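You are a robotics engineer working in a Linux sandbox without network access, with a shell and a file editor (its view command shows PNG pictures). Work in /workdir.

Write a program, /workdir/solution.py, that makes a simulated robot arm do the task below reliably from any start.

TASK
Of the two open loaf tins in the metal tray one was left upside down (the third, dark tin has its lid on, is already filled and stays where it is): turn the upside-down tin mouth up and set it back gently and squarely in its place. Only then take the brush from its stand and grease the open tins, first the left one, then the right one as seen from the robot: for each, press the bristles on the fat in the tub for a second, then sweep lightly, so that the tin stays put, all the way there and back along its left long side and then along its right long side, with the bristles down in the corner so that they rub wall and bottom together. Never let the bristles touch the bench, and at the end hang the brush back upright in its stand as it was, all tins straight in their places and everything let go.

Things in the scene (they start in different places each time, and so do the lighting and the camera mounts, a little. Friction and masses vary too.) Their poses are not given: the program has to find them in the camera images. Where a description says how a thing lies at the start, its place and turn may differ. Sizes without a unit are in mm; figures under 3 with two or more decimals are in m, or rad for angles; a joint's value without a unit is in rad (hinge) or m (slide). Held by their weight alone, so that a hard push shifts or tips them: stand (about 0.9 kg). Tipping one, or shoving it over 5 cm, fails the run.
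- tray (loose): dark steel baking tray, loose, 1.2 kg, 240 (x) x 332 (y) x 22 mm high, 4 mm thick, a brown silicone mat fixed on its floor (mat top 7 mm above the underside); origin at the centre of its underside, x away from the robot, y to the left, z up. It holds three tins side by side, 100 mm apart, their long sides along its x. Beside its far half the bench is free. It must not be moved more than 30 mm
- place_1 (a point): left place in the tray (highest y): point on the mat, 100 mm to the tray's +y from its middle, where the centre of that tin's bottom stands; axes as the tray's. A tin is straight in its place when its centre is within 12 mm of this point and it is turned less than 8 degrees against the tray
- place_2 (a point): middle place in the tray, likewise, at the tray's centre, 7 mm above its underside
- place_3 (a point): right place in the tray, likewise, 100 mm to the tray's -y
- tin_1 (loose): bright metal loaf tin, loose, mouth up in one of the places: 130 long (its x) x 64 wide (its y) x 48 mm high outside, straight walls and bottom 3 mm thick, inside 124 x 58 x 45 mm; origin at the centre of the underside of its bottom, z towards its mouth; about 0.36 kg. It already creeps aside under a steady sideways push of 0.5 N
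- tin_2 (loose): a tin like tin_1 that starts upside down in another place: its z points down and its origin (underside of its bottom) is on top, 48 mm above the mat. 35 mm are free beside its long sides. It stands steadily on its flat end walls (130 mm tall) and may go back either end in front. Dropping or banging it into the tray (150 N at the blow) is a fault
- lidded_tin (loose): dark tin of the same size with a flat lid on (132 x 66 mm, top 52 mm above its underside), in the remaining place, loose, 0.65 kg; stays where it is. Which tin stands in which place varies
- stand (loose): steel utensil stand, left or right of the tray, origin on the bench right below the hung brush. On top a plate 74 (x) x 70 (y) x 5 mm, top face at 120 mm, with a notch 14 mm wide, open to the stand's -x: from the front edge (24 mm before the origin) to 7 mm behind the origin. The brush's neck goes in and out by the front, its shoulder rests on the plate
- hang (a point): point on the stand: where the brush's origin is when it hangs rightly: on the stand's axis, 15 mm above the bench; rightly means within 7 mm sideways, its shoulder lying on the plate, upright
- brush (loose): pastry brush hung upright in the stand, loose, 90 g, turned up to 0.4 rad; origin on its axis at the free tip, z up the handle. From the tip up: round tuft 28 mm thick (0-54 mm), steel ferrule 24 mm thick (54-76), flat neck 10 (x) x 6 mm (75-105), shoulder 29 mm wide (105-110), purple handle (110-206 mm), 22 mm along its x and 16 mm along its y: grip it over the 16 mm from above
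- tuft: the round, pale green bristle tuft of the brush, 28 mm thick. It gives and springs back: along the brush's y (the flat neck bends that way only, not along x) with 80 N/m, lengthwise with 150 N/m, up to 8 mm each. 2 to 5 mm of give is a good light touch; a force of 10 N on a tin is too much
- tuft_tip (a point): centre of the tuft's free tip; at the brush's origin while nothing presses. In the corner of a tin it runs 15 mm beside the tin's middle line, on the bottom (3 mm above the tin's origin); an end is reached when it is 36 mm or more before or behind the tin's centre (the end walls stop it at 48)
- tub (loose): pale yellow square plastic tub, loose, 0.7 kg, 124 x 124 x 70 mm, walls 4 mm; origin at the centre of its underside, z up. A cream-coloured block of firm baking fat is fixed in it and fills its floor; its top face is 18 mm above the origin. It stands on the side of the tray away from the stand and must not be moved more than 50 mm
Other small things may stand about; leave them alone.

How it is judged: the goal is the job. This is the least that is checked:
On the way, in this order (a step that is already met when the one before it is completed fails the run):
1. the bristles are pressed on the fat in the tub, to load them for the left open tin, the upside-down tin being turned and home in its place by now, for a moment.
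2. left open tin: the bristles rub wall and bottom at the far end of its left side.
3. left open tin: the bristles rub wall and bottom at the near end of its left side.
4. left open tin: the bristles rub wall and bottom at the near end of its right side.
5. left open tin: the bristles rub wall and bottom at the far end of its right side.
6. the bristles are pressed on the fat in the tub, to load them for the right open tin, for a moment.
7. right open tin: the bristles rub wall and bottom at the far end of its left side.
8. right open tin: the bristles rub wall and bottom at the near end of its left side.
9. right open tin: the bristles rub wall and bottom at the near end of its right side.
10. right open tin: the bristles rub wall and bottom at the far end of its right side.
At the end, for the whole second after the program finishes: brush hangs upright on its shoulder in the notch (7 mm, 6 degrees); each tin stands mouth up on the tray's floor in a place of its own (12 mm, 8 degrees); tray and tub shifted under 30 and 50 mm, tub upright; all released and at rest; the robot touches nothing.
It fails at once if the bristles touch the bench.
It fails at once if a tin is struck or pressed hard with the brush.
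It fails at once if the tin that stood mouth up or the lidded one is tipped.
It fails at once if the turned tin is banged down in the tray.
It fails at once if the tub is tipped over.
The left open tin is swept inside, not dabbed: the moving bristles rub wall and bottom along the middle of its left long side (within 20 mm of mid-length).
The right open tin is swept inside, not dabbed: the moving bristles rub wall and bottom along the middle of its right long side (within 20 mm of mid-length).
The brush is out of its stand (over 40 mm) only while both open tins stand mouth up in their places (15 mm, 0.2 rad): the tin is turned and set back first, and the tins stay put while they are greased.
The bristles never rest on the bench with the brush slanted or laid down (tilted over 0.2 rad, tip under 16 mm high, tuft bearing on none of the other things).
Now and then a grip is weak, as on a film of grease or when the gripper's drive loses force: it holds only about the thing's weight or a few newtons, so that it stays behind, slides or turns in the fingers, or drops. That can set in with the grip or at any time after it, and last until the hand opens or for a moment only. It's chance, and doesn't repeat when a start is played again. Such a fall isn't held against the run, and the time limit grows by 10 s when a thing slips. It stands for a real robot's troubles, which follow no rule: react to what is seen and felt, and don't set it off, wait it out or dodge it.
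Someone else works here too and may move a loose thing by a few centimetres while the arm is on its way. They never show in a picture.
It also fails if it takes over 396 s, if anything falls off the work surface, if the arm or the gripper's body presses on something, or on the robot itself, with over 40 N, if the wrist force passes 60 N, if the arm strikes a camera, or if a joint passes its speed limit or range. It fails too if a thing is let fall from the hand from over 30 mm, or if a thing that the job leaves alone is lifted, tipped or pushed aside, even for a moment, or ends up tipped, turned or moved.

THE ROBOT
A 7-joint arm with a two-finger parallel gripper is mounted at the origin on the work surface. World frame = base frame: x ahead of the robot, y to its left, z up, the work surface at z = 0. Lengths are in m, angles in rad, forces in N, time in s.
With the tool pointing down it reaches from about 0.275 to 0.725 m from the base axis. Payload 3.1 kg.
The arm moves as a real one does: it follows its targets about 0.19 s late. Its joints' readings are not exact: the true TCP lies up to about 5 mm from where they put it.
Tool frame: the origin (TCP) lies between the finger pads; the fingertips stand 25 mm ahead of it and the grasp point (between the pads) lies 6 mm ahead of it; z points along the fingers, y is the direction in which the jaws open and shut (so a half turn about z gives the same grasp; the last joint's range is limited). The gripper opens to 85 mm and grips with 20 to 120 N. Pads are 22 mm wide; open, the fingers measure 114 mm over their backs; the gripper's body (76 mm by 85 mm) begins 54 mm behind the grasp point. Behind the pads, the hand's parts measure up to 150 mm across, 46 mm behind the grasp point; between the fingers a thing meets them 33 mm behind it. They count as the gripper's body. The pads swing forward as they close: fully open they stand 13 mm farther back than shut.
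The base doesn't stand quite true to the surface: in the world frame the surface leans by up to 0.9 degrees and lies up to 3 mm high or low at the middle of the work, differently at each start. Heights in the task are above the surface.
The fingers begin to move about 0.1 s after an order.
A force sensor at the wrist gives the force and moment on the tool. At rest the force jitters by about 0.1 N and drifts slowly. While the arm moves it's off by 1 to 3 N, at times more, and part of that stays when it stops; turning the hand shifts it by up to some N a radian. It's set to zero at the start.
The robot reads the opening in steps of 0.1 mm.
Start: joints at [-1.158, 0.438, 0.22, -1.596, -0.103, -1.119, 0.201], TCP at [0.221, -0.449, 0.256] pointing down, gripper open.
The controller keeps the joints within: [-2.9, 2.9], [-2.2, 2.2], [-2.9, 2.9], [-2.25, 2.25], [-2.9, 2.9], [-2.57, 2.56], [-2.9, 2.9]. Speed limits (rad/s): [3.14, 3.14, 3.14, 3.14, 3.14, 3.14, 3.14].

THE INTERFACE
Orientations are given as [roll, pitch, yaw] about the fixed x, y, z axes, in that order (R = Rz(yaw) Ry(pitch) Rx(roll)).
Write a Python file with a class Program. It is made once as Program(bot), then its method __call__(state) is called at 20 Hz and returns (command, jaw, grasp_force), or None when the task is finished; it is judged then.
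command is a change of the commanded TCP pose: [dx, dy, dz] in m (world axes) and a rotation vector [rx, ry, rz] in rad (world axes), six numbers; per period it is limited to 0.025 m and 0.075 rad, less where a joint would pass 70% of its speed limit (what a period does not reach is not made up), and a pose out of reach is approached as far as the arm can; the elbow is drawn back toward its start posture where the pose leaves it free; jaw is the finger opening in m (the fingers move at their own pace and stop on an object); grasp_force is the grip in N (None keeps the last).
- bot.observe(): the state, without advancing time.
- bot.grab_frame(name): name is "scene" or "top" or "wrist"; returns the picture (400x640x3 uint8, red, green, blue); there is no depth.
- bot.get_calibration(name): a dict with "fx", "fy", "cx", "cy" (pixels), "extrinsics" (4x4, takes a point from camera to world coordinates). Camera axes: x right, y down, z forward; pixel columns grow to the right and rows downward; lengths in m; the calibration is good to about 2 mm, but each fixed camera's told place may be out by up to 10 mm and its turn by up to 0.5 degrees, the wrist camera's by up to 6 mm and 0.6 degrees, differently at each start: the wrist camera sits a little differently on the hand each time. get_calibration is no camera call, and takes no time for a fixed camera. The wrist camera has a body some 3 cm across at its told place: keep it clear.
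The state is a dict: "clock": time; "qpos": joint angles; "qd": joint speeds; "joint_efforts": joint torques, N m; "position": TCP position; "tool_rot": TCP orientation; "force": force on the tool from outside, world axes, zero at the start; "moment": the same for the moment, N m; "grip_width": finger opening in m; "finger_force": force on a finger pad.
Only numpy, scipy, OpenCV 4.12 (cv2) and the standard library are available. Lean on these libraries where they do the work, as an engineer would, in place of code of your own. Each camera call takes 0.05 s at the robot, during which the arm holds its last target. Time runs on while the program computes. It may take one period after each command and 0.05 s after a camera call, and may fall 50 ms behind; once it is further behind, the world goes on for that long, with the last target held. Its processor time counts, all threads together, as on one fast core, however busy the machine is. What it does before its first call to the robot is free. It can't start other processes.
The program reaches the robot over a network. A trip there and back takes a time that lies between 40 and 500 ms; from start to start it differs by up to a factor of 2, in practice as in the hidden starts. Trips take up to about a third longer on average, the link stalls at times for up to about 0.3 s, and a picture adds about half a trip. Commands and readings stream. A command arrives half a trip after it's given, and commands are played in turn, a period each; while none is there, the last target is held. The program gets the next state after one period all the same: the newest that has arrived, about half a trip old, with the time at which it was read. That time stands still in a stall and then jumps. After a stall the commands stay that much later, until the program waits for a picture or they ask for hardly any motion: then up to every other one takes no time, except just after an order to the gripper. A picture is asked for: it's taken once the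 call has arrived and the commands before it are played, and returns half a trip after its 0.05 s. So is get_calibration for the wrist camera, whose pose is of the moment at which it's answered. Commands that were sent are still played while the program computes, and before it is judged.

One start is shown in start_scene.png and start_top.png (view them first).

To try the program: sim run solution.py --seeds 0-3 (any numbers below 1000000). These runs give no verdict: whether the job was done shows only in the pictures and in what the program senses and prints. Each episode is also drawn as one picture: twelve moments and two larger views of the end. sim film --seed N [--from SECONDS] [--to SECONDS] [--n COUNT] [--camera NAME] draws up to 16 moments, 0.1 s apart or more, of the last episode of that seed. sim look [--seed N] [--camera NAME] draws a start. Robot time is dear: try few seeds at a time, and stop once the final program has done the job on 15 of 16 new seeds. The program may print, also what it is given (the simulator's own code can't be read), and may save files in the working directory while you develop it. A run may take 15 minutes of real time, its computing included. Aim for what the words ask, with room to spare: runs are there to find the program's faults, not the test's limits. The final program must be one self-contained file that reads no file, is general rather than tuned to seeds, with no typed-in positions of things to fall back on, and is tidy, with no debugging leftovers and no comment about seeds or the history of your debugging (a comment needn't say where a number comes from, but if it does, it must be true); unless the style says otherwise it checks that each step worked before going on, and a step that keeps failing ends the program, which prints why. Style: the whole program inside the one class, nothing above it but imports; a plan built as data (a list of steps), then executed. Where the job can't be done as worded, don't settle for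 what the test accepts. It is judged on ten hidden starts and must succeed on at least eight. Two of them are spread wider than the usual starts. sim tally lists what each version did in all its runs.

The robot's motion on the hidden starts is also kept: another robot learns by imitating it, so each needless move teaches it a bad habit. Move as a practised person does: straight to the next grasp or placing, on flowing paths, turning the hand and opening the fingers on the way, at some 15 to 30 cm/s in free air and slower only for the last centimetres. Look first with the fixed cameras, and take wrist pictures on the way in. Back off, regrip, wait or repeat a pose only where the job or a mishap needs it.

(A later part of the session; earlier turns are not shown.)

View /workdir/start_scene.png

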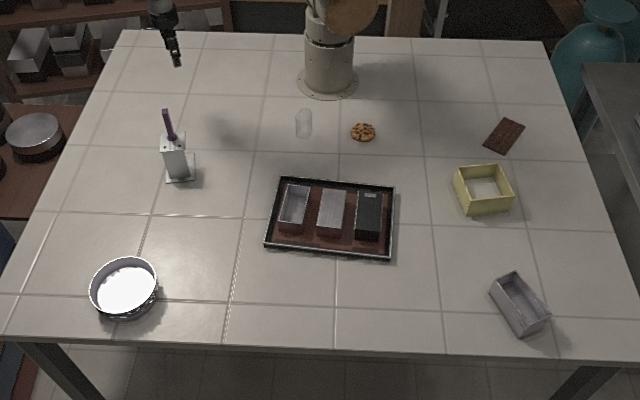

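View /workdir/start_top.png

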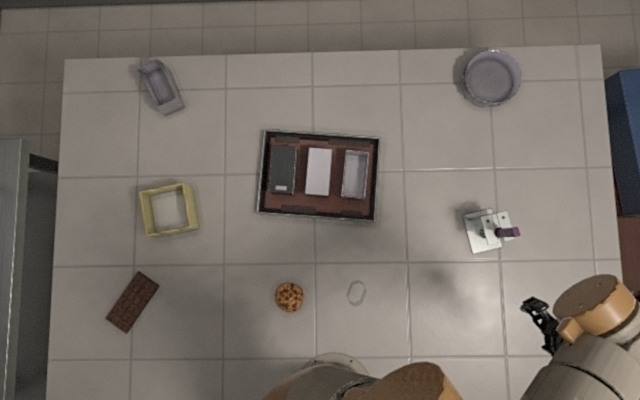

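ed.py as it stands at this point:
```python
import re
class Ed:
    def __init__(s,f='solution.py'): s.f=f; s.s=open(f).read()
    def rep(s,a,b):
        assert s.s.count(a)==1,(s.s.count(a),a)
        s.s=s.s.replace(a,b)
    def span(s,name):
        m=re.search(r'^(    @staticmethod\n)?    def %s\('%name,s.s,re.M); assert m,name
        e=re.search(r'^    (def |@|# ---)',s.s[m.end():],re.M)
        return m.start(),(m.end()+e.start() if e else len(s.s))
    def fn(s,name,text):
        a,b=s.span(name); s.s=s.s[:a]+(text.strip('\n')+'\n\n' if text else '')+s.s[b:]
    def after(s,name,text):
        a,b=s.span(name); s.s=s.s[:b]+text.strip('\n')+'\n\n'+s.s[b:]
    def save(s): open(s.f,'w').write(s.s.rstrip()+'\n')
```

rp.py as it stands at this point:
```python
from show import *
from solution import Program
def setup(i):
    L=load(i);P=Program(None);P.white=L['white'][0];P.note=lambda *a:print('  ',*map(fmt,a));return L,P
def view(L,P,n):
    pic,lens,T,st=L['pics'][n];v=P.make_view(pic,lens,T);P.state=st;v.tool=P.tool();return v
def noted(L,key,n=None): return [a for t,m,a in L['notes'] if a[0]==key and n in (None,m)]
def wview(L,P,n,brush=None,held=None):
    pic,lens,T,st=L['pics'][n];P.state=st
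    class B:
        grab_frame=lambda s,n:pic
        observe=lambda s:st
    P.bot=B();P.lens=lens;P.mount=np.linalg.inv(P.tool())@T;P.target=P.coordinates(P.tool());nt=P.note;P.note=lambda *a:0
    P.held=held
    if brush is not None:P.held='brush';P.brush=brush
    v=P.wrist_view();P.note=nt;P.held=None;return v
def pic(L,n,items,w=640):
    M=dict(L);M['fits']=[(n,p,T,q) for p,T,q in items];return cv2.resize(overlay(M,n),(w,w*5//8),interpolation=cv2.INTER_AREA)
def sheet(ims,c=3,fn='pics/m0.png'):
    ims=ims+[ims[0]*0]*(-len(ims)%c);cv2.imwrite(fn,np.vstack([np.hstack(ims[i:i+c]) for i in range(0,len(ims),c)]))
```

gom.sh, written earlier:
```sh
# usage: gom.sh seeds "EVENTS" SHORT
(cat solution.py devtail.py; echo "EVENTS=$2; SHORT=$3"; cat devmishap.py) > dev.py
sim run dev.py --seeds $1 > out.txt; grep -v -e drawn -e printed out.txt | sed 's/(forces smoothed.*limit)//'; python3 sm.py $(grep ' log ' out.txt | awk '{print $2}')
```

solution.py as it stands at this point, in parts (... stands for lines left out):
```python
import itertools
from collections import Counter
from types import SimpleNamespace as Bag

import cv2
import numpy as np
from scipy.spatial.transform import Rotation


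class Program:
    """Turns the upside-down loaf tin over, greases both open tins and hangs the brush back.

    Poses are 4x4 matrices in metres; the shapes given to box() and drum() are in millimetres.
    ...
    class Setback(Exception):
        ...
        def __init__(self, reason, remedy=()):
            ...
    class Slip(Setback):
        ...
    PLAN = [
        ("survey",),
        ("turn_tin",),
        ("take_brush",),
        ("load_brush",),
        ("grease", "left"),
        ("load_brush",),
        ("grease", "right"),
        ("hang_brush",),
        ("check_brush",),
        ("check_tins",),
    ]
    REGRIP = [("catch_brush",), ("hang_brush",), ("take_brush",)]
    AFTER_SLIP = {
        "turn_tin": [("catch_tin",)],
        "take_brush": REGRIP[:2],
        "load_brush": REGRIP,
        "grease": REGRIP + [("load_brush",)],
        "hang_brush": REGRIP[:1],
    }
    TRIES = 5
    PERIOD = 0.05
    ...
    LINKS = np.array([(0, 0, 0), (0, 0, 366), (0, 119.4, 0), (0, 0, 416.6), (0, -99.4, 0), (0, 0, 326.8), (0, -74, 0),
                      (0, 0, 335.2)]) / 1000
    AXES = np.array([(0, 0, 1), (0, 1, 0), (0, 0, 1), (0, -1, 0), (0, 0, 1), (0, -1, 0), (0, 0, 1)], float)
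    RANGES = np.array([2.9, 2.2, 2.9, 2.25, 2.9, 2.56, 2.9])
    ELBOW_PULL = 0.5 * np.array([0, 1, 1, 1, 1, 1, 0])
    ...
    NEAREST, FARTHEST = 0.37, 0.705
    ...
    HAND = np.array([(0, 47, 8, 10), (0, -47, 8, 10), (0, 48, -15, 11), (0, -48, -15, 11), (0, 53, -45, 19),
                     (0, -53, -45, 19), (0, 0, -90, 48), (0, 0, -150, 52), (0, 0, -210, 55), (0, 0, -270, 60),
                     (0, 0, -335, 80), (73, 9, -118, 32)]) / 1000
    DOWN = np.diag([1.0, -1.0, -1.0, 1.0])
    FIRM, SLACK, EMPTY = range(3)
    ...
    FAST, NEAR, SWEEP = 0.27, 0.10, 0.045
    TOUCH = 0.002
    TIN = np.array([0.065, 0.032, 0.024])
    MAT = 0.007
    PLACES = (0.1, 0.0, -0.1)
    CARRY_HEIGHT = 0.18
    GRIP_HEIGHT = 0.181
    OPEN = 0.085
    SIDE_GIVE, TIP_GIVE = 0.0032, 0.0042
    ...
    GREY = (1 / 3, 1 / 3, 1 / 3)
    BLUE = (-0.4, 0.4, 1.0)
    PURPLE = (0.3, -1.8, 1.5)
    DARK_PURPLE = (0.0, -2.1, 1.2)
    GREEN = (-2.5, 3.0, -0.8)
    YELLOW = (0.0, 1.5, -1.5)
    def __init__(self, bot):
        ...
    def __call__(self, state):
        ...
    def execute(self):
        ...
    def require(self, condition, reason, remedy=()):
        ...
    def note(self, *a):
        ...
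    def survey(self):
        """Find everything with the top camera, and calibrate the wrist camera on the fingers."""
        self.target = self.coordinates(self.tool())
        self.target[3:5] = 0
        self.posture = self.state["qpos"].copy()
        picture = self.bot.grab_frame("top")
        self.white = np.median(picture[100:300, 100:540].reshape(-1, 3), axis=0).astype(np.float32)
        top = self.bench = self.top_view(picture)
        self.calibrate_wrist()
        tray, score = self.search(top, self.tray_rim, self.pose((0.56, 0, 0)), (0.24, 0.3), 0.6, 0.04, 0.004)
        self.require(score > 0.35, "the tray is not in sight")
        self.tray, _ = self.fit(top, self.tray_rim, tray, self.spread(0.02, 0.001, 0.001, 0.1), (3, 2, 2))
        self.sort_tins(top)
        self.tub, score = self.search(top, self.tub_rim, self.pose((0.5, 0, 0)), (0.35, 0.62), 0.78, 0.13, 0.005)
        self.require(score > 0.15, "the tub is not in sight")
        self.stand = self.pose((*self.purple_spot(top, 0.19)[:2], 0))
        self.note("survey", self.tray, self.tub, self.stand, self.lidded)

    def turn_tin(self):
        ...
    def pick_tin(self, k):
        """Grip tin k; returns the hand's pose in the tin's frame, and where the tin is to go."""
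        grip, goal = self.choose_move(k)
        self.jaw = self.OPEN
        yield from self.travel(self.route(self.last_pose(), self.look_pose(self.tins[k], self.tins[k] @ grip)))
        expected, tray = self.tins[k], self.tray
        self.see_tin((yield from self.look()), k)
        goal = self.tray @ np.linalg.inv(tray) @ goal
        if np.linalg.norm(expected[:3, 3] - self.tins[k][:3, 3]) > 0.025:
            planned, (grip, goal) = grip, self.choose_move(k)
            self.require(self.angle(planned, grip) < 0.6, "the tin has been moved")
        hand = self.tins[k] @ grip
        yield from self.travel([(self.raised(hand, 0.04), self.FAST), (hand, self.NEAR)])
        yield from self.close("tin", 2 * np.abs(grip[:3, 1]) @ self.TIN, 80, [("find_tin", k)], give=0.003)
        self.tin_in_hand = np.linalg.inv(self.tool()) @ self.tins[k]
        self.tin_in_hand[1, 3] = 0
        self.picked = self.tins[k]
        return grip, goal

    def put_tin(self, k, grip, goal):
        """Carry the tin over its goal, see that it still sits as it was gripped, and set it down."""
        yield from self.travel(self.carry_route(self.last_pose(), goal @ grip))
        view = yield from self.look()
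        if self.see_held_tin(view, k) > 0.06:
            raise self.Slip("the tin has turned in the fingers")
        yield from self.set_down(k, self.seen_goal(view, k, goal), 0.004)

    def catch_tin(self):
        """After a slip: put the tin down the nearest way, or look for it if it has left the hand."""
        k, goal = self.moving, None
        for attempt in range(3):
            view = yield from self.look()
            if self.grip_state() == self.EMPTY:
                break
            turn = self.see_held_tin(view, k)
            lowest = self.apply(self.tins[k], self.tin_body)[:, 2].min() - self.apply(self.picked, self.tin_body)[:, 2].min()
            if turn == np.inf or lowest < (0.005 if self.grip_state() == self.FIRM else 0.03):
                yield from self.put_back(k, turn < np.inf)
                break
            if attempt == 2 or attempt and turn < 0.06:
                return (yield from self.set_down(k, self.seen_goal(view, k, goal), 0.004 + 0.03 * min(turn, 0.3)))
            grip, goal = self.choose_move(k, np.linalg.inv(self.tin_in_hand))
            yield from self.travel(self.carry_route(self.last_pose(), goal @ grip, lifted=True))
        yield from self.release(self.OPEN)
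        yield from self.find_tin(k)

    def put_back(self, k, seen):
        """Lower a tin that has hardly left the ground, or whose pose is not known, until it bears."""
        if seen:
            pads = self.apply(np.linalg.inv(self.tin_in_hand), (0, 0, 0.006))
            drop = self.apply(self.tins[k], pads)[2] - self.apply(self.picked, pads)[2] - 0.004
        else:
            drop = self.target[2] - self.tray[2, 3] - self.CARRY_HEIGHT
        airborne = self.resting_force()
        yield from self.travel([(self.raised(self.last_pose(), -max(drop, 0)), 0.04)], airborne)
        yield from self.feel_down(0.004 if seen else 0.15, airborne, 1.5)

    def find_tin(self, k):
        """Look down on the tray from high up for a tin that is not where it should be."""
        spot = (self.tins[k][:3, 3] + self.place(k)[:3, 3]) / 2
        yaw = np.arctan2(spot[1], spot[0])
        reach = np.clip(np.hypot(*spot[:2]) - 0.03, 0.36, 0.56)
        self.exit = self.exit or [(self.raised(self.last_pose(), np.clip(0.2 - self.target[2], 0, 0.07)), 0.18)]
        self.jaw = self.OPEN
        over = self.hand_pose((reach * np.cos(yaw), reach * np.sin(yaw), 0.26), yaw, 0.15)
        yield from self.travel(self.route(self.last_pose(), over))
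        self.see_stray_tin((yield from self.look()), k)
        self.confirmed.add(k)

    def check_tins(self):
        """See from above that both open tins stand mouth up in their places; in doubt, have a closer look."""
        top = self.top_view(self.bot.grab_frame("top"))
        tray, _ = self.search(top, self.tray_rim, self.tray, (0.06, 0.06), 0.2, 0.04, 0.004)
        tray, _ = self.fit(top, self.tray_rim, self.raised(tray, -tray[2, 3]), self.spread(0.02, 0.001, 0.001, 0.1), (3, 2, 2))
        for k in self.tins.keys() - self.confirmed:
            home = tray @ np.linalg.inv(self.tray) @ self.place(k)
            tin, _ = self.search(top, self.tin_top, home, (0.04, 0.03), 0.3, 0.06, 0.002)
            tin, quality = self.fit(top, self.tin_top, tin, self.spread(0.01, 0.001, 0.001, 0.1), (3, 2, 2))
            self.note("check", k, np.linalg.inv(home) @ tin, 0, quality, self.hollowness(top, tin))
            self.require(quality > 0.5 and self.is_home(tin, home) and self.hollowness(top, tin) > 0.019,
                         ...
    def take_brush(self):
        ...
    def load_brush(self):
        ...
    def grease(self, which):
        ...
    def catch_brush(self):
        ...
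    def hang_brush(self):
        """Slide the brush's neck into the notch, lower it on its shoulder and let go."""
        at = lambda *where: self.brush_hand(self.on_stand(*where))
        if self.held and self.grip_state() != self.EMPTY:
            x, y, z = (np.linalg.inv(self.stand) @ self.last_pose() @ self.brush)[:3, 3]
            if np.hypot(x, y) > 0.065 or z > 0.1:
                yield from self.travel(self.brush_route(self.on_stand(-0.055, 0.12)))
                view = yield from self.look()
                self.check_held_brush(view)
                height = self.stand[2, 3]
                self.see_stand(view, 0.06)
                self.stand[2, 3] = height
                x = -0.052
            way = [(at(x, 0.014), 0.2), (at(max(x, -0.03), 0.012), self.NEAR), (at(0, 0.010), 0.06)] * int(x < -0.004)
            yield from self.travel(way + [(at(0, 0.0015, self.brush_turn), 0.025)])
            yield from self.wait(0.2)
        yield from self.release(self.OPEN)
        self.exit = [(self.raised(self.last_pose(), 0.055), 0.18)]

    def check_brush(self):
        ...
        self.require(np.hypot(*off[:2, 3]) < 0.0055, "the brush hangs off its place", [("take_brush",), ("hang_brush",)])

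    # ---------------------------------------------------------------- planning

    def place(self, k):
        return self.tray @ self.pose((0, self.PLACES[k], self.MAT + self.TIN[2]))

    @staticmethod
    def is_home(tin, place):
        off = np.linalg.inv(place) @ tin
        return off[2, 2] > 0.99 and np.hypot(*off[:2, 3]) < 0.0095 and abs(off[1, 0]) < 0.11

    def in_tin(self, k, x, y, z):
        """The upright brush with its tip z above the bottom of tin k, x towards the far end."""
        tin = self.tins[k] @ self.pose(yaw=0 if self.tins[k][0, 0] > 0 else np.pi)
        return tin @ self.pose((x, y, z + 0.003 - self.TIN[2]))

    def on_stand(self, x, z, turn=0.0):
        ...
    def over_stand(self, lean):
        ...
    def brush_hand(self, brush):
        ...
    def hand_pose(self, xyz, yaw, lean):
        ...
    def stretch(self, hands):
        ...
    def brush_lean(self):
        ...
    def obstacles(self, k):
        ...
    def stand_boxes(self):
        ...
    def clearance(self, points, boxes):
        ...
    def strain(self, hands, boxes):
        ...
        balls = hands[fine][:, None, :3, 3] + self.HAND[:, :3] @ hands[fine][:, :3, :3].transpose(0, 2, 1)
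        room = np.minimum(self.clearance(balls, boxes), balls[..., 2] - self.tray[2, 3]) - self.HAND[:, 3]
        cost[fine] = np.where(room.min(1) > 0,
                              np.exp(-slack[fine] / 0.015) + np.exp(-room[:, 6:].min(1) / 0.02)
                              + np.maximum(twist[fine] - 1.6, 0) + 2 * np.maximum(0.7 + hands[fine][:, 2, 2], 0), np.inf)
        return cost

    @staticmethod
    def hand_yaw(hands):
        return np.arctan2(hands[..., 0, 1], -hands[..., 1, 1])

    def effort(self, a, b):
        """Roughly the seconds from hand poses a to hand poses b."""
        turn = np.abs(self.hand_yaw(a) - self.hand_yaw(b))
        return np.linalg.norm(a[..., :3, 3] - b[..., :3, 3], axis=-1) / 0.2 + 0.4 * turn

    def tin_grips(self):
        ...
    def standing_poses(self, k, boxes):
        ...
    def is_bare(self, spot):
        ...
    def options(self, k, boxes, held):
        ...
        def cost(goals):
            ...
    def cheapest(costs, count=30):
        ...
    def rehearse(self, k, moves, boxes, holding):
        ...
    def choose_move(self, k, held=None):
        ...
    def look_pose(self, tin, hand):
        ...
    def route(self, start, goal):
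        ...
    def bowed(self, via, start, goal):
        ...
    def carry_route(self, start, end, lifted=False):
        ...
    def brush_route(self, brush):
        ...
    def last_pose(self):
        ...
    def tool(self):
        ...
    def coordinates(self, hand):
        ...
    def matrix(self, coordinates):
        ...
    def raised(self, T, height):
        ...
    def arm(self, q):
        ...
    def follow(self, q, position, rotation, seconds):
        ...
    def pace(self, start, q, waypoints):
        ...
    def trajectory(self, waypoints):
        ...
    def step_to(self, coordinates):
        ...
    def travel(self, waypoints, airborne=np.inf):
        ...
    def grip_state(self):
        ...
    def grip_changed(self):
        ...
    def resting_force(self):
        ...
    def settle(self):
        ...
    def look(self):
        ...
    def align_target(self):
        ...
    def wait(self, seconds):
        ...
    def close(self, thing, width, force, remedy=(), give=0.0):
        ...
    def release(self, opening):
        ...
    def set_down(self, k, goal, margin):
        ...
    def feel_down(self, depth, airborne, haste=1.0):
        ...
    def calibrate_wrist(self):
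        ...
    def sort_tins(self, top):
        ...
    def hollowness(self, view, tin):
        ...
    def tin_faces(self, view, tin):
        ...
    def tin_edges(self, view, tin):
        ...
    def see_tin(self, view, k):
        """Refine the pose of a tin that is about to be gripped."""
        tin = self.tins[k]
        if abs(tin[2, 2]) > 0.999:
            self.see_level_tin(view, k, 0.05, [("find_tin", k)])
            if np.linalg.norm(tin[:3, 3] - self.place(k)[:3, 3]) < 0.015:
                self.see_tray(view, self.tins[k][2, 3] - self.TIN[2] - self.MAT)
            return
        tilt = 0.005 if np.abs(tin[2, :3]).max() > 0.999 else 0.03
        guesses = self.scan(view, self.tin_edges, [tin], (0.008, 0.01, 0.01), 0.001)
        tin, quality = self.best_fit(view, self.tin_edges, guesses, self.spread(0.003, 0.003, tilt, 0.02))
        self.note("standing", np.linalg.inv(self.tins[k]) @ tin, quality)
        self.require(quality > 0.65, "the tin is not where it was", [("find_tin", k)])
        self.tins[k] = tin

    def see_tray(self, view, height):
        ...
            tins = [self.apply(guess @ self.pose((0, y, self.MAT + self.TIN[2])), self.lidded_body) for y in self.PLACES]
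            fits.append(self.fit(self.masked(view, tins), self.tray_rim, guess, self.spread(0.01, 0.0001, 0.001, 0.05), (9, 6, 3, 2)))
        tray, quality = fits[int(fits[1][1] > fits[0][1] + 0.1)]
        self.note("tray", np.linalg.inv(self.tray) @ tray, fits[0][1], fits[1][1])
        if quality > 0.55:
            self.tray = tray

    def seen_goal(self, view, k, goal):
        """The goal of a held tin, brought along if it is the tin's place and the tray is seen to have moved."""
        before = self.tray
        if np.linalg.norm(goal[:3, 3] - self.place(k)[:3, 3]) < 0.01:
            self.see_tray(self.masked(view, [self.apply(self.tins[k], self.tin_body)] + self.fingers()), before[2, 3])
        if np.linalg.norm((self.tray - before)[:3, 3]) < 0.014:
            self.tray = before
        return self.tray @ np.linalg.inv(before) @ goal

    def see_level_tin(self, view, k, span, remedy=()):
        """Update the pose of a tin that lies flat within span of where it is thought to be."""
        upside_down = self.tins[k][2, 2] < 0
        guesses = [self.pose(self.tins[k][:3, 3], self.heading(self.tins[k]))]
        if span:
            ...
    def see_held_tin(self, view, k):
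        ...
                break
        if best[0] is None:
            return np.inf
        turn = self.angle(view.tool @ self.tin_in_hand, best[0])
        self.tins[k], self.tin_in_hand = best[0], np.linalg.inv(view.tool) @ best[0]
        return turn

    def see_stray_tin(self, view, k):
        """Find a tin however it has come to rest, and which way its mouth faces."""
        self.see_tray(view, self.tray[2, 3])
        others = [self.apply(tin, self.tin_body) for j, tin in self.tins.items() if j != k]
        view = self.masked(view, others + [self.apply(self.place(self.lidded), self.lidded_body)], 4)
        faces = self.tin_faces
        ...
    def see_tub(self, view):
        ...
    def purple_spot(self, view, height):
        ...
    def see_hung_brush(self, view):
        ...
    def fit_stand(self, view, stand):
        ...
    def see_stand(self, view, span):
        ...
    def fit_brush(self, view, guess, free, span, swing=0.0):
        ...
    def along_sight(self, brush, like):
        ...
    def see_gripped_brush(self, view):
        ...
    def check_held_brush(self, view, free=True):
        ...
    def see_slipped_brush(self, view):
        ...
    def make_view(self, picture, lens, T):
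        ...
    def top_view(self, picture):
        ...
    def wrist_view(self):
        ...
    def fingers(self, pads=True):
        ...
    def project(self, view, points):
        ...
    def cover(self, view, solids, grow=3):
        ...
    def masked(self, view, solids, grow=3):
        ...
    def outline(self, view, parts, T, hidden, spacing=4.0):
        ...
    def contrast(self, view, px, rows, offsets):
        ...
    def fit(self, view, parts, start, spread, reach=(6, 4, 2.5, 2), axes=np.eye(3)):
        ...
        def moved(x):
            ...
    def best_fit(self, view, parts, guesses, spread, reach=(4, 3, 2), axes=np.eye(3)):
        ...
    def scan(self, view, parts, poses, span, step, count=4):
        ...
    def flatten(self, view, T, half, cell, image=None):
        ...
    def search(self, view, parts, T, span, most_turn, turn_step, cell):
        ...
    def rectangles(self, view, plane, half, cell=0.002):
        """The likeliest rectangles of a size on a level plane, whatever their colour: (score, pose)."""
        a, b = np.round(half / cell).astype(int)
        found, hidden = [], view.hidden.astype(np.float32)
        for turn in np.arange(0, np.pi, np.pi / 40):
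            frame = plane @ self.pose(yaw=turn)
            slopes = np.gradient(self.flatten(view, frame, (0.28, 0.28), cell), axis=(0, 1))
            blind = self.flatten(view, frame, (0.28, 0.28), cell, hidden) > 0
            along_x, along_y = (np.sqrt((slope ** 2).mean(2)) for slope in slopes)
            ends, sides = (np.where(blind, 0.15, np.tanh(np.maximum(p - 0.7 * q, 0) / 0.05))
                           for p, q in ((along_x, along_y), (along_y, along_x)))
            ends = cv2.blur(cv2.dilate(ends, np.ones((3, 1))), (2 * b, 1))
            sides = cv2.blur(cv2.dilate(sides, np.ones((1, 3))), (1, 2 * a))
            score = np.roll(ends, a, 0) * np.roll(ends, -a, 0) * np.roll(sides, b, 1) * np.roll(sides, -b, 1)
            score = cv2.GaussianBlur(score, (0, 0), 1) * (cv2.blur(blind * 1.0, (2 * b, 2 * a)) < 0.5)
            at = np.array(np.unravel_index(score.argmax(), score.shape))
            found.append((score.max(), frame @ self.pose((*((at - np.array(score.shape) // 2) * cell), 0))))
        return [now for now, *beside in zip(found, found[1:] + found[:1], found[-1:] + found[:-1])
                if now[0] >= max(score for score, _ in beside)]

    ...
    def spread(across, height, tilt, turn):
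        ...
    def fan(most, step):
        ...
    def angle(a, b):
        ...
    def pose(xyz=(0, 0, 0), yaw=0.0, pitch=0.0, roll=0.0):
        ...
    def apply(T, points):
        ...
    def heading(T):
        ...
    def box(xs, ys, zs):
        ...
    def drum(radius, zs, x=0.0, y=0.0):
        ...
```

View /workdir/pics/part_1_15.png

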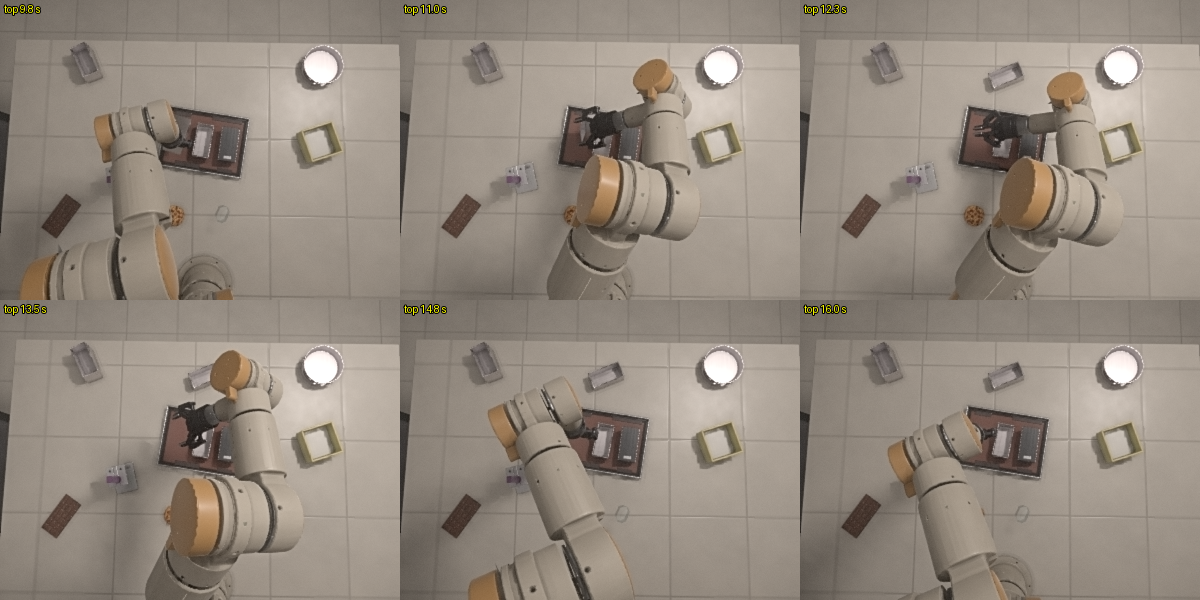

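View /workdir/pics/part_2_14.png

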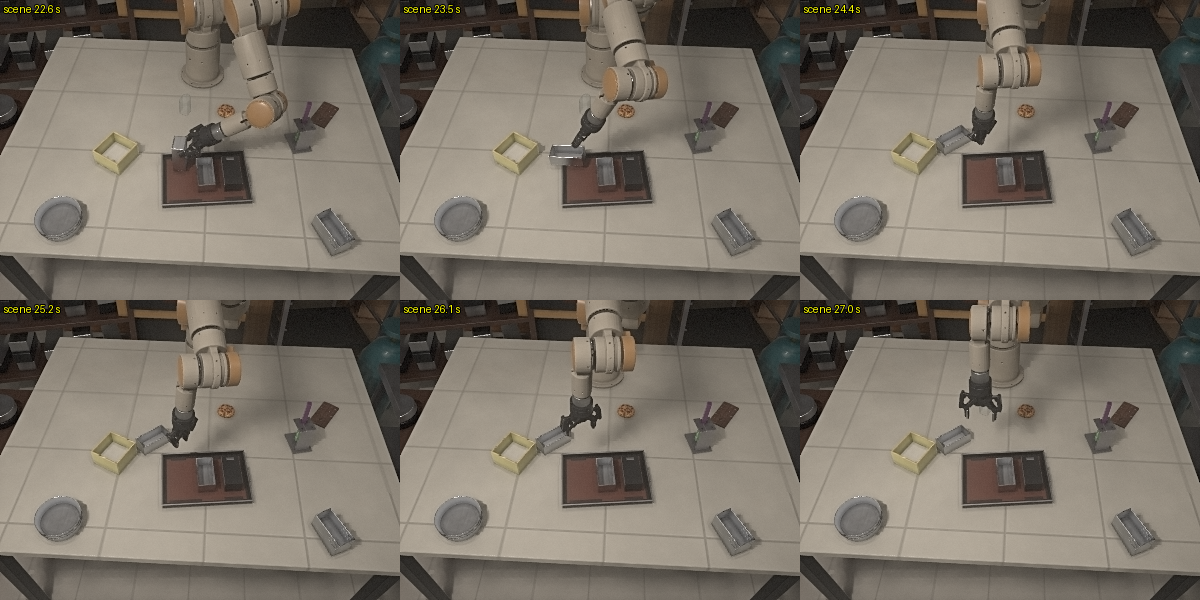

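```bash
cd /workdir && cat > e5.py <<'E'
from ed import Ed
e=Ed()
e.rep("from scipy.spatial.transform","from scipy.optimize import linprog\nfrom scipy.spatial.transform")
e.rep('''        self.posture = self.state["qpos"].copy()
''','''        self.posture, self.aside = self.state["qpos"].copy(), self.matrix(self.target)
''')
e.rep('''        self.stand = self.pose((*self.purple_spot(top, 0.19)[:2], 0))
''','''        self.stand = self.pose((*self.purple_spot(top, 0.19)[:2], 0))
        self.first_tray = self.tray
''')
e.fn('find_tin','''
    def find_tin(self, k):
        """Look for a tin where it was last; failing that, where the top camera sees something new."""
        self.moving, self.jaw = k, self.OPEN
        self.exit = self.exit or [(self.raised(self.last_pose(), np.clip(0.2 - self.target[2], 0, 0.07)), 0.18)]
        spot, tried = self.tins[k][:3, 3], []
        for attempt in range(4):
            if attempt:
                yield from self.travel(self.route(self.last_pose(), self.aside))
                yield from self.settle()
                spot = self.new_spot(self.top_view(self.bot.grab_frame("top")), k, tried)
                tried.append(spot)
            yield from self.travel(self.route(self.last_pose(), self.overview_pose(k, spot)))
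            if self.see_stray_tin((yield from self.look()), k, spot):
                self.confirmed.add(k)
                return
        raise self.Setback("the tin is nowhere to be seen")
''')
e.after('look_pose','''
    def overview_pose(self, k, spot):
        """An easy pose from which the wrist camera has a spot and its surroundings in view."""
        radial = np.arctan2(spot[1], spot[0])
        hands = np.array([self.hand_pose((*spot[:2], 0.03), radial + turn, 0.2 + lean) @ self.pose((-0.02, 0, -back))
                          for back in (0.2, 0.26) for turn in self.fan(0.5, 0.5) for lean in self.fan(0.7, 0.1)])
        strain = self.strain(hands, self.obstacles(k))
        self.require(np.isfinite(strain.min()), "the tin is out of reach")
        return hands[np.argmax(strain < strain.min() + 0.1)]
''')
e.rep('''        yield from self.release(self.OPEN)
        yield from self.find_tin(k)
''','''        else:
            return
        yield from self.release(self.OPEN)
        yield from self.find_tin(k)
''')
e.fn('catch_tin','''
    def catch_tin(self):
        """After a slip: put the tin down the nearest way, or look for it if it has left the hand."""
        k, goal = self.moving, None
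        for attempt in range(3):
            view = yield from self.look()
            if self.held is None or self.grip_state() == self.EMPTY:
                self.tins[k] = self.pose(self.state["position"] - self.tins[k][:3, 3]) @ self.tins[k]
                break
            turn = self.see_held_tin(view, k)
            lowest, ground = (self.apply(tin, self.tin_body)[:, 2].min() for tin in (self.tins[k], self.picked))
            if turn == np.inf or lowest < ground + (0.005 if self.grip_state() == self.FIRM else 0.03):
                yield from self.put_back(k, turn < np.inf)
                break
            if attempt == 2 or attempt and turn < 0.06:
                yield from self.set_down(k, self.seen_goal(view, k, goal), 0.004 + 0.03 * min(turn, 0.3))
                return
            grip, goal = self.choose_move(k, np.linalg.inv(self.tin_in_hand))
            yield from self.travel(self.carry_route(self.last_pose(), goal @ grip, lifted=True))
        yield from self.release(self.OPEN)
        yield from self.find_tin(k)
''')
e.rep('80, [("find_tin", k)], give=0.003)','80, [("find_tin", k)], give)')
e.rep('''        yield from self.close("tin"''','''        give = 0.003 if self.is_level(self.tins[k]) else 0.008
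        yield from self.close("tin"''')
e.after('is_home','''
    @staticmethod
    def is_level(tin):
        return np.abs(tin[2, :3]).max() > 0.999
''')
e.rep("tilt = 0.005 if np.abs(tin[2, :3]).max() > 0.999 else 0.03","tilt = 0.005 if self.is_level(tin) else 0.02")
e.fn('obstacles','''
    def obstacles(self, k, stand=True):
        """Everything but tin k, as (pose, half sizes) of boxes."""
        boxes = [(self.place(self.lidded), (0.066, 0.033, 0.028)),
                 (self.tub @ self.pose((0, 0, 0.035)), (0.064, 0.064, 0.038))] + stand * self.stand_boxes()
        boxes += [(tin, self.TIN) for j, tin in self.tins.items() if j != k]
        for s in (1, -1):
            boxes += [(self.tray @ self.pose((s * 0.118, 0, 0.011)), (0.002, 0.166, 0.011)),
                      (self.tray @ self.pose((0, s * 0.164, 0.011)), (0.12, 0.002, 0.011))]
        return boxes

    def resting(self, k, face, half, eye, inset):
        """Where the top face of tin k, seen from eye, lies once the tin rests on what is under it."""
        ray, yaw = face[:3, 3] - eye, self.heading(face)
        grid = np.stack(np.meshgrid(*(np.linspace(inset - h, h - inset, round(h / 0.0017)) for h in half[:2]), [0]), -1).reshape(-1, 3)
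        for _ in range(2):
            under = self.apply(face, grid - (0, 0, 2 * half[2]))
            ground = np.full(len(grid), self.tray[2, 3])
            for T, size in self.obstacles(k, stand=False) + [(self.tray, (0.116, 0.162, self.MAT))]:
                inside = (np.abs((under - T[:3, 3]) @ T[:3, :2]) <= size[:2]).all(1)
                ground[inside] = np.maximum(ground[inside], T[2, 3] + size[2])
            a, b, c = linprog((0, 0, 1), -(grid + (0, 0, 1)), -ground, bounds=(None, None)).x
            face = self.pose((0, 0, 0), yaw, -np.arcsin(np.clip(a, -0.6, 0.6)), np.arcsin(np.clip(b, -0.6, 0.6)))
            face[:3, 3] = eye + ray * (c + 2 * half[2] * face[2, 2] - eye[2]) / ray[2]
        return face
''')
e.fn('see_tray','''
    def see_tray(self, view, height, doubt=0.1):
        """Update the tray, and the tins standing in it, if enough of its rim is in view."""
        tray = self.raised(self.tray, height - self.tray[2, 3])
        found, _ = self.search(view, self.tray_rim, tray, (0.06, 0.06), 0.24, 0.04, 0.004)
        fits, spread = [], self.spread(0.01, 0.0001, 0.001, 0.05)
        for guess in (tray, found):
            tins = [self.apply(guess @ self.pose((0, y, self.MAT + self.TIN[2])), self.lidded_body) for y in self.PLACES]
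            fits.append(self.fit(self.masked(view, tins), self.tray_rim, guess, spread, (9, 6, 3, 2)))
        moved = fits[1][1] > fits[0][1] + doubt
        tray, quality = fits[moved]
        self.note("tray", np.linalg.inv(self.tray) @ tray, fits[0][1], fits[1][1])
        if quality > 0.55 and (moved or not self.held):
            for k in self.tins.keys() - {self.moving}:
                self.tins[k] = tray @ np.linalg.inv(self.tray) @ self.tins[k]
            self.tray = tray
''')
e.fn('seen_goal','''
    def seen_goal(self, view, k, goal):
        """The goal of a held tin, brought along if it is the tin's place and the tray is seen to have moved."""
        before = self.tray
        if np.linalg.norm(goal[:3, 3] - self.place(k)[:3, 3]) < 0.01:
            view = self.masked(view, [self.apply(self.tins[k], self.tin_body)] + self.fingers())
            self.see_tray(view, before[2, 3], doubt=0.3)
        return self.tray @ np.linalg.inv(before) @ goal
''')
e.fn('see_stray_tin','''
    def see_stray_tin(self, view, k, spot):
        """Find a tin near a spot, however it has come to rest; returns whether it is there."""
        if np.linalg.norm((spot - self.tray[:3, 3])[:2]) < 0.25:
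            self.see_tray(view, self.tray[2, 3], doubt=0.25)
        things = [self.apply(T, self.box(*[(-1000, 1000)] * 3) * half) for T, half in self.obstacles(k)[:-4]]
        view, eye, found = self.masked(view, things), view.T[:3, 3], []
        for rest, lift in itertools.product((self.pose(), self.pose(roll=np.pi / 2), self.pose(pitch=np.pi / 2)), (0.004, 0.025)):
            half = np.abs(rest[:3, :3]) @ self.TIN
            plane = self.pose((*spot[:2], self.tray[2, 3] + lift + 2 * half[2]))
            found += [(score, face, self.pose((0, 0, -half[2])) @ rest, half) for score, face in self.rectangles(view, plane, half[:2])]
        guesses = []
        for _, face, body, half in sorted(found, key=lambda item: -item[0])[:10]:
            face, _ = self.fit(view, [(self.box((-1000, 1000), (-1000, 1000), (0,)) * half, self.GREY, 0)], face, self.spread(0.01, 0.01, 0.1, 0.1), (5, 3))
            poses = [self.resting(k, face, half, eye, inset) @ body for inset in (0.008, 0.0)]
            guesses += [self.scan(view, self.tin_faces, [pose], (0.006, 0.006, 0.002), 0.002, 1)[0] for pose in poses]
        tin, quality = self.best_fit(view, self.tin_faces, guesses, self.spread(0.005, 0.003, 0.004, 0.05), (4, 3, 2, 2))
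        self.note("stray", tin, quality)
        if quality < 0.75:
            return False
        sight = eye - tin[:3, 3]
        facing, away = (tin, tin @ self.pose(roll=np.pi))[::1 if tin[:3, 2] @ sight > 0 else -1]
        if facing[:3, 2] @ sight > self.TIN[2] + 0.25 * np.linalg.norm(sight):
            self.note("hollow", self.hollowness(view, facing))
            self.tins[k] = facing if self.hollowness(view, facing) > 0.035 else away
        else:
            self.tins[k] = facing if facing[:3, 2] @ self.tins[k][:3, 2] > 0 else away
        return True

    def new_spot(self, top, k, tried):
        """Where the top picture differs most from the first one, other than at the places tried."""
        plane, cell = self.pose((0.5, 0, 0.04)), 0.004
        first = self.bench.image.copy()
        home = self.first_tray @ self.pose((0, self.PLACES[k], self.MAT + self.TIN[2]))
        mat = self.flatten(self.bench, self.first_tray @ self.pose((0.085, 0, self.MAT)), (0.008, 0.12), cell)
        first[self.cover(top, [self.apply(home, self.tin_body)], 2) > 0] = np.median(mat, axis=(0, 1))
        change = np.abs(cv2.GaussianBlur(top.image - first, (0, 0), 1.0)).max(2)
        change = self.flatten(top, plane, (0.36, 0.6), cell, np.clip((change - 0.04) / 0.06, 0, 1))
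        x, y = np.indices(change.shape) * cell + (plane[:2, 3] - (0.36, 0.6))[:, None, None]
        for spot, radius in [(spot, 0.1) for spot in tried] + [(self.tub[:3, 3], 0.09), (self.stand[:3, 3], 0.06)]:
            change[np.hypot(x - spot[0], y - spot[1]) < radius] = 0
        score = cv2.GaussianBlur(change, (0, 0), 0.03 / cell) / (1 + np.hypot(x - self.tins[k][0, 3], y - self.tins[k][1, 3]))
        self.note("spot", x.flat[score.argmax()], y.flat[score.argmax()], score.max())
        return np.array([x.flat[score.argmax()], y.flat[score.argmax()], 0])
''')
e.save()
E
python3 e5.py; cat > t29.py <<'E'
from rp import *
import time
ims=[]
for id in sys.argv[1:]:
    L,P=setup(id);s=noted(L,'survey')[0];P.tray,P.tub,P.stand,P.lidded=s[1:5]
    k=noted(L,'tin')[0][1];P.moving=k;z=noted(L,'tin')[0][2][2,3]-.031
    P.tray=P.tray@noted(L,'tray')[0][1];P.tins={j:P.place(j) for j in range(3) if j!=P.lidded}
    for t,n,a in L['notes']:
        if a[0]!='stray':continue
        v=wview(L,P,n);t=time.time();print(id,n);got=[]
        P.note=lambda *a:(got.append(a),print('  ',*map(fmt,a)))
        ray=v.T[:3,:3]@[0,-.13,1];spot=v.T[:3,3]-ray*(v.T[2,3]-.03)/ray[2]
        P.see_stray_tin(v,k,spot);print('   %.1fs'%(time.time()-t))
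        a=[a for a in got if a[0]=='stray'][0];ims.append(pic(L,n,[(P.tin_faces(v,a[1]),a[1],a[2]>.75)]))
sheet(ims)
E
python3 t29.py edf0 8df4 ee7b 29f6
```

View /workdir/pics/m0.png

```text
edf0 6
   tray [1.1 0.9 -0.1|-0.0 0.0 0.1] 0.840 0.880
   stray [468.0 -181.5 26.2|-0.0 -0.0 125.2] 0.579
   3.1s
8df4 4
   tray [0.8 -1.2 -0.0|0.1 0.0 -0.0] 0.995 0.904
   stray [596.5 366.4 31.4|90.0 0.0 89.2] 0.490
   2.9s
8df4 6
   tray [0.6 -1.7 0.0|0.0 0.0 -0.1] 0.993 0.993
   stray [542.5 246.1 33.4|90.1 0.0 93.2] 0.420
   3.2s
8df4 8
   tray [0.6 -1.1 0.0|0.0 0.0 -0.1] 0.993 0.993
   stray [533.6 253.1 22.6|-0.0 -0.0 89.4] 0.600
   3.2s
ee7b 4
   tray [0.7 0.6 -0.0|-0.0 -0.0 -0.1] 0.742 0.742
   stray [566.1 -68.6 33.8|-0.0 0.0 177.4] 1.000
   hollow 0.017
   3.0s
29f6 6
   tray [3.8 -3.7 0.0|-0.0 0.0 -0.2] 0.696 0.719
   stray [589.5 89.2 34.0|-0.0 -0.0 171.5] 1.000
   hollow 0.074
   2.4s
29f6 12
   tray [-2.3 -7.8 -0.1|0.0 0.0 0.9] 0.866 0.846
   stray [644.1 91.3 33.5|-0.0 -0.0 177.0] 1.000
   hollow 0.064
   2.7s
```

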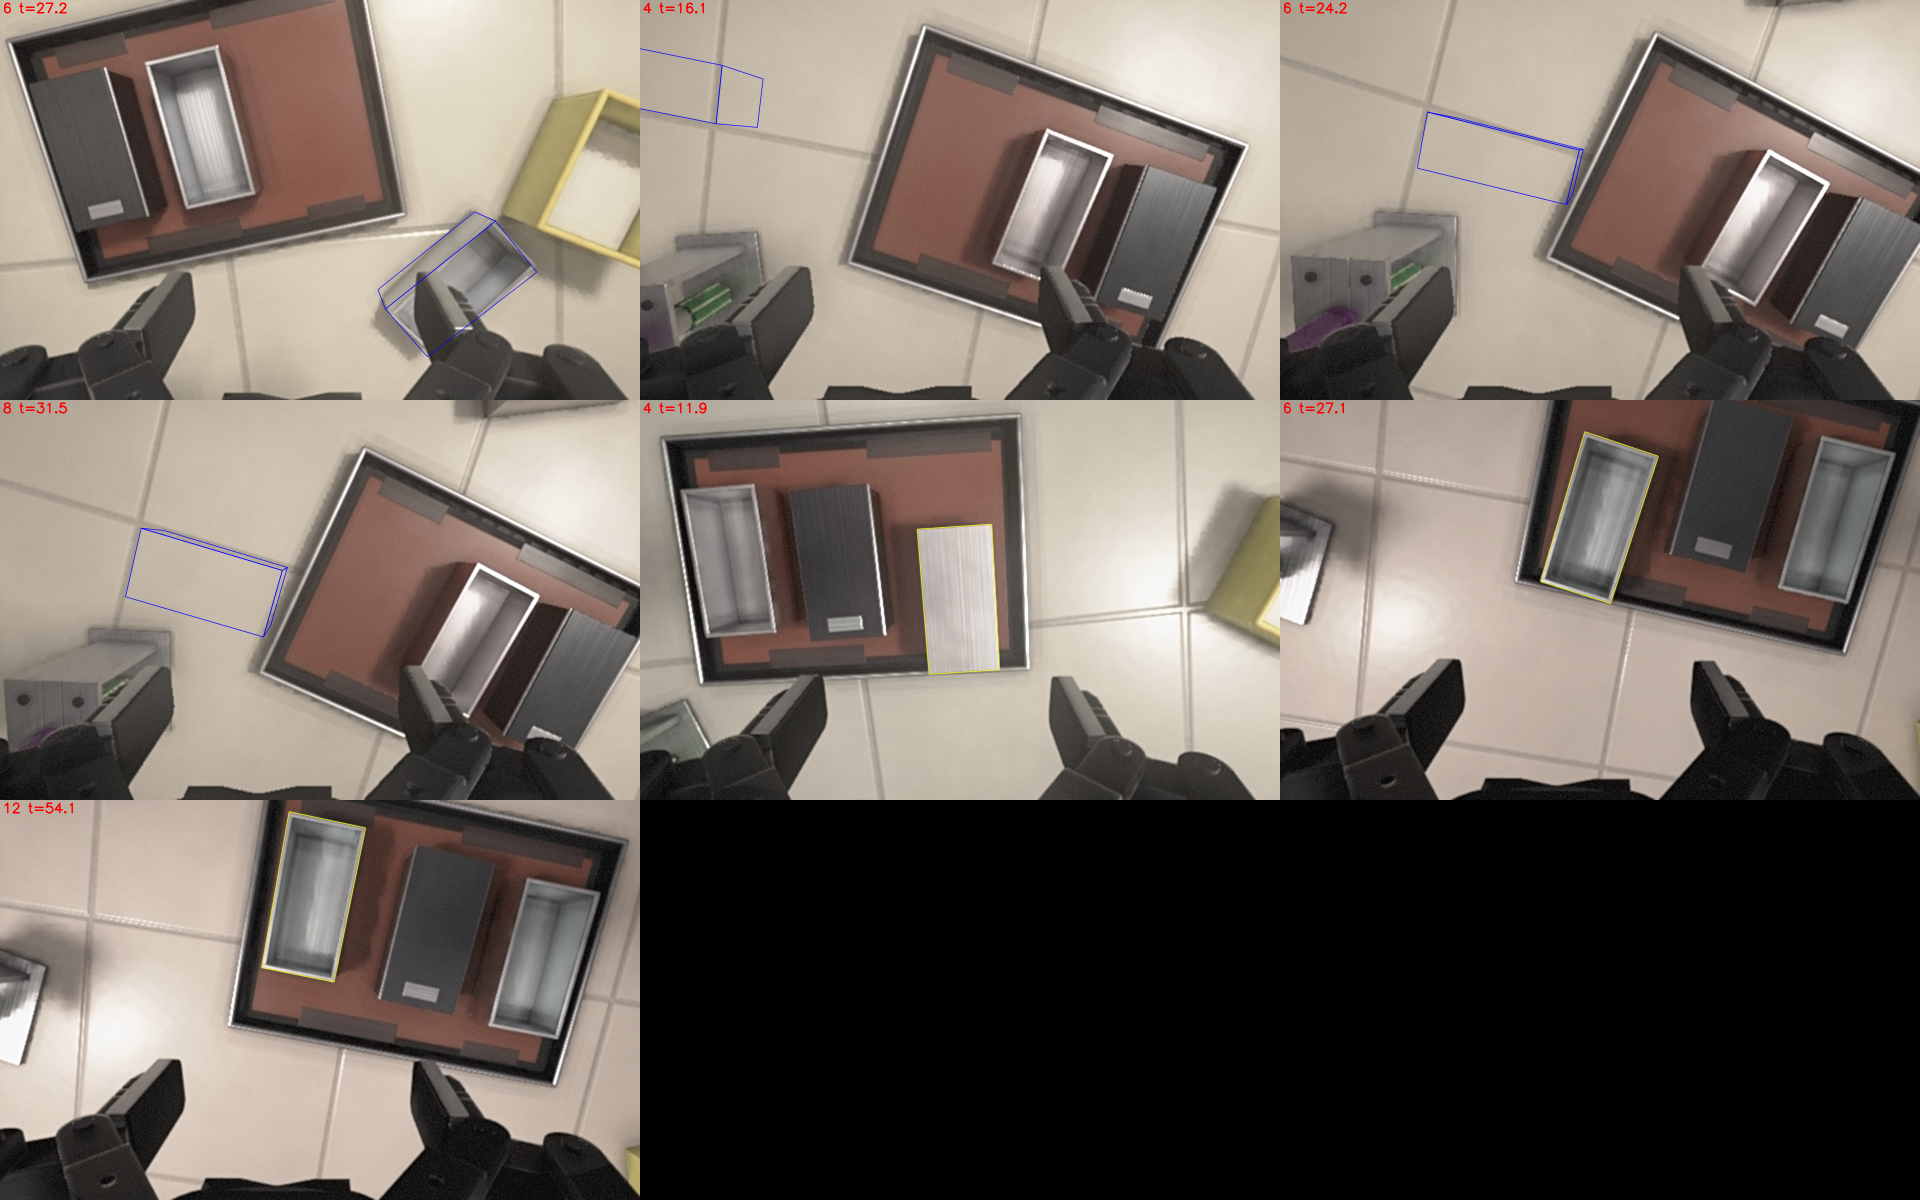

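```bash
cd /workdir && python3 - <<'E'
from ed import Ed
e=Ed()
e.rep('''        if abs(tin[2, 2]) > 0.999:
            self.see_level_tin(view, k, 0.05, [("find_tin", k)])
            if np.linalg.norm(tin[:3, 3] - self.place(k)[:3, 3]) < 0.015:
                self.see_tray(view, self.tins[k][2, 3] - self.TIN[2] - self.MAT)
            return
''','''        if abs(tin[2, 2]) > 0.999 and np.linalg.norm((tin - self.place(k))[:3, 3]) < 0.015:
            self.see_level_tin(view, k, 0.05, [("find_tin", k)])
            self.see_tray(view, self.tins[k][2, 3] - self.TIN[2] - self.MAT)
            return
''')
e.rep('''        if quality < 0.75:
            return False''','''        if quality < 0.62 + min(0.16, 1.5 * np.linalg.norm((tin[:3, 3] - spot)[:2])):
            return False''')
e.s=e.s.replace("(0.28, 0.28)","(0.22, 0.22)").replace("np.arange(0, np.pi, np.pi / 40)","np.arange(0, np.pi, np.pi / 36)")
e.rep('self.require(quality > 0.65, "the tin is not where it was"','self.require(quality > 0.6, "the tin is not where it was"')
e.save()
E
sh gom.sh 14,15,17,18 "[(1,.008,(1.0,2.8),.5),(2,.008,(.6,2.5),.5)]" 1
```

```text
seed 14: ran (31.72 s, 2.66 s of it while the program computed)
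  peaks : {'wrist_N': 13.37, 'joint_speed': 0.48}
    event (2, 0.008, (0.6, 2.5), 0.5) at 2.22
    log d97e
    24.7 s, turn_tin: the grip gives way
    28.6 s, turn_tin: there is no clear way to bring the tin home
    28.6 s, turn_tin: there is no clear way to bring the tin home
    28.6 s, turn_tin: there is no clear way to bring the tin home
    28.6 s, turn_tin: there is no clear way to bring the tin home
    Stopped: turn_tin keeps failing.
seed 15: ran (44.53 s, 3.93 s of it while the program computed)
  peaks : {'wrist_N': 19.9, 'joint_speed': 0.5}
    event (2, 0.008, (0.6, 2.5), 0.5) at 0.95
    log 17fb
    23.9 s, turn_tin: the grip gives way
    Done.
seed 17: ran (44.59 s, 3.51 s of it while the program computed)
  peaks : {'wrist_N': 17.47, 'joint_speed': 0.52}
    event (1, 0.008, (1.0, 2.8), 0.5) at 1.90
    log 12d5
    10.5 s, turn_tin: the grip gives way
    Done.
seed 18: ran (48.73 s, 7.02 s of it while the program computed)
  peaks : {'wrist_N': 15.43, 'joint_speed': 0.57}
    event (1, 0.008, (1.0, 2.8), 0.5) at 2.60
    log 3cb7
    12.5 s, turn_tin: the tin has turned in the fingers
    29.0 s, turn_tin: the tin is not where it was
    Done.
4 run
== d97e delay ['0.43'] opts 2 peaks 7.3:35 15.5:14
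 stand ['(-1.8 -1.2 3.8)0.96'] held ['(-0.0 0.0 0.8)1 0.90'] touch ['-3.6']
 tray ['(-0.0 5.0 2.2)0.83 0.89', '(-1.2 -2.6 -0.0)0.84 0.78'] check []
 stray ['[640.6 -24.5 31.2|0.0 0.0 6.6]0.98'] ['0.075']
== 17fb delay ['0.42'] opts 12 peaks 8.1:29 15.7:14 33.5:16 40.2:21
 stand ['(-2.1 -4.5 -0.3)0.88', '(-1.9 -1.9 -0.3)0.98'] held ['(1.3 0.1 -2.5)-0 0.93', '(-2.0 -0.5 0.3)1 0.89'] touch ['-1.4', '1.0']
 tray ['(-2.8 -6.2 -1.9)1.00 1.00', '(0.4 -0.5 0.0)0.96 0.96', '(-0.4 0.0 -0.0)0.85 0.85'] check ['(2.2 1.8 -0.1 h0.059', '(-0.6 1.3 -0.4 h0.054']
 stray ['[524.9 97.6 54.6|-7.7 21.8 61.0]0.83'] ['0.052']
== 12d5 delay ['0.38'] opts 12 peaks 8.1:24 19.5:36 32.2:15 40.0:14
 stand ['(2.1 -0.5 -0.4)0.98', '(-4.6 3.8 -0.3)0.94'] held ['(-0.7 0.1 0.1)1 0.97', '(1.0 0.1 -1.0)0 0.90'] touch ['0.8', '-0.1']
 tray ['(7.6 -4.5 3.0)0.79 0.83', '(3.0 -8.2 -0.0)0.70 0.78', '(-2.3 0.6 -0.0)0.98 1.00'] check ['(1.5 -0.6 -0.0 h0.028', '(-4.4 1.4 -0.0 h0.028']
 stray ['[429.3 47.8 23.7|0.0 -0.3 22.8]0.94'] ['0.015']
== 3cb7 delay ['0.42'] opts 19 peaks 43.9:16
 stand ['(5.2 -1.1 12.2)0.48', '(-1.5 -0.5 3.2)0.90'] held ['(1.8 -0.2 0.1)-0 0.80'] touch ['1.0']
 tray ['(-3.6 -7.7 0.8)0.84 0.68', '(-1.2 -1.7 -0.0)0.94 0.94', '(1.2 0.7 -0.0)0.78 0.78'] check ['(-0.7 -0.9 -0.0 h0.037', '(5.9 1.8 -0.0 h0.041']
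 stray ['[341.7 71.4 49.4|90.0 -12.8 -1.2]0.61', '[355.4 172.6 20.2|0.0 0.0 128.6]0.90', '[357.5 168.0 30.8|-0.0 9.9 129.9]0.91'] ['0.080', '0.074']
```

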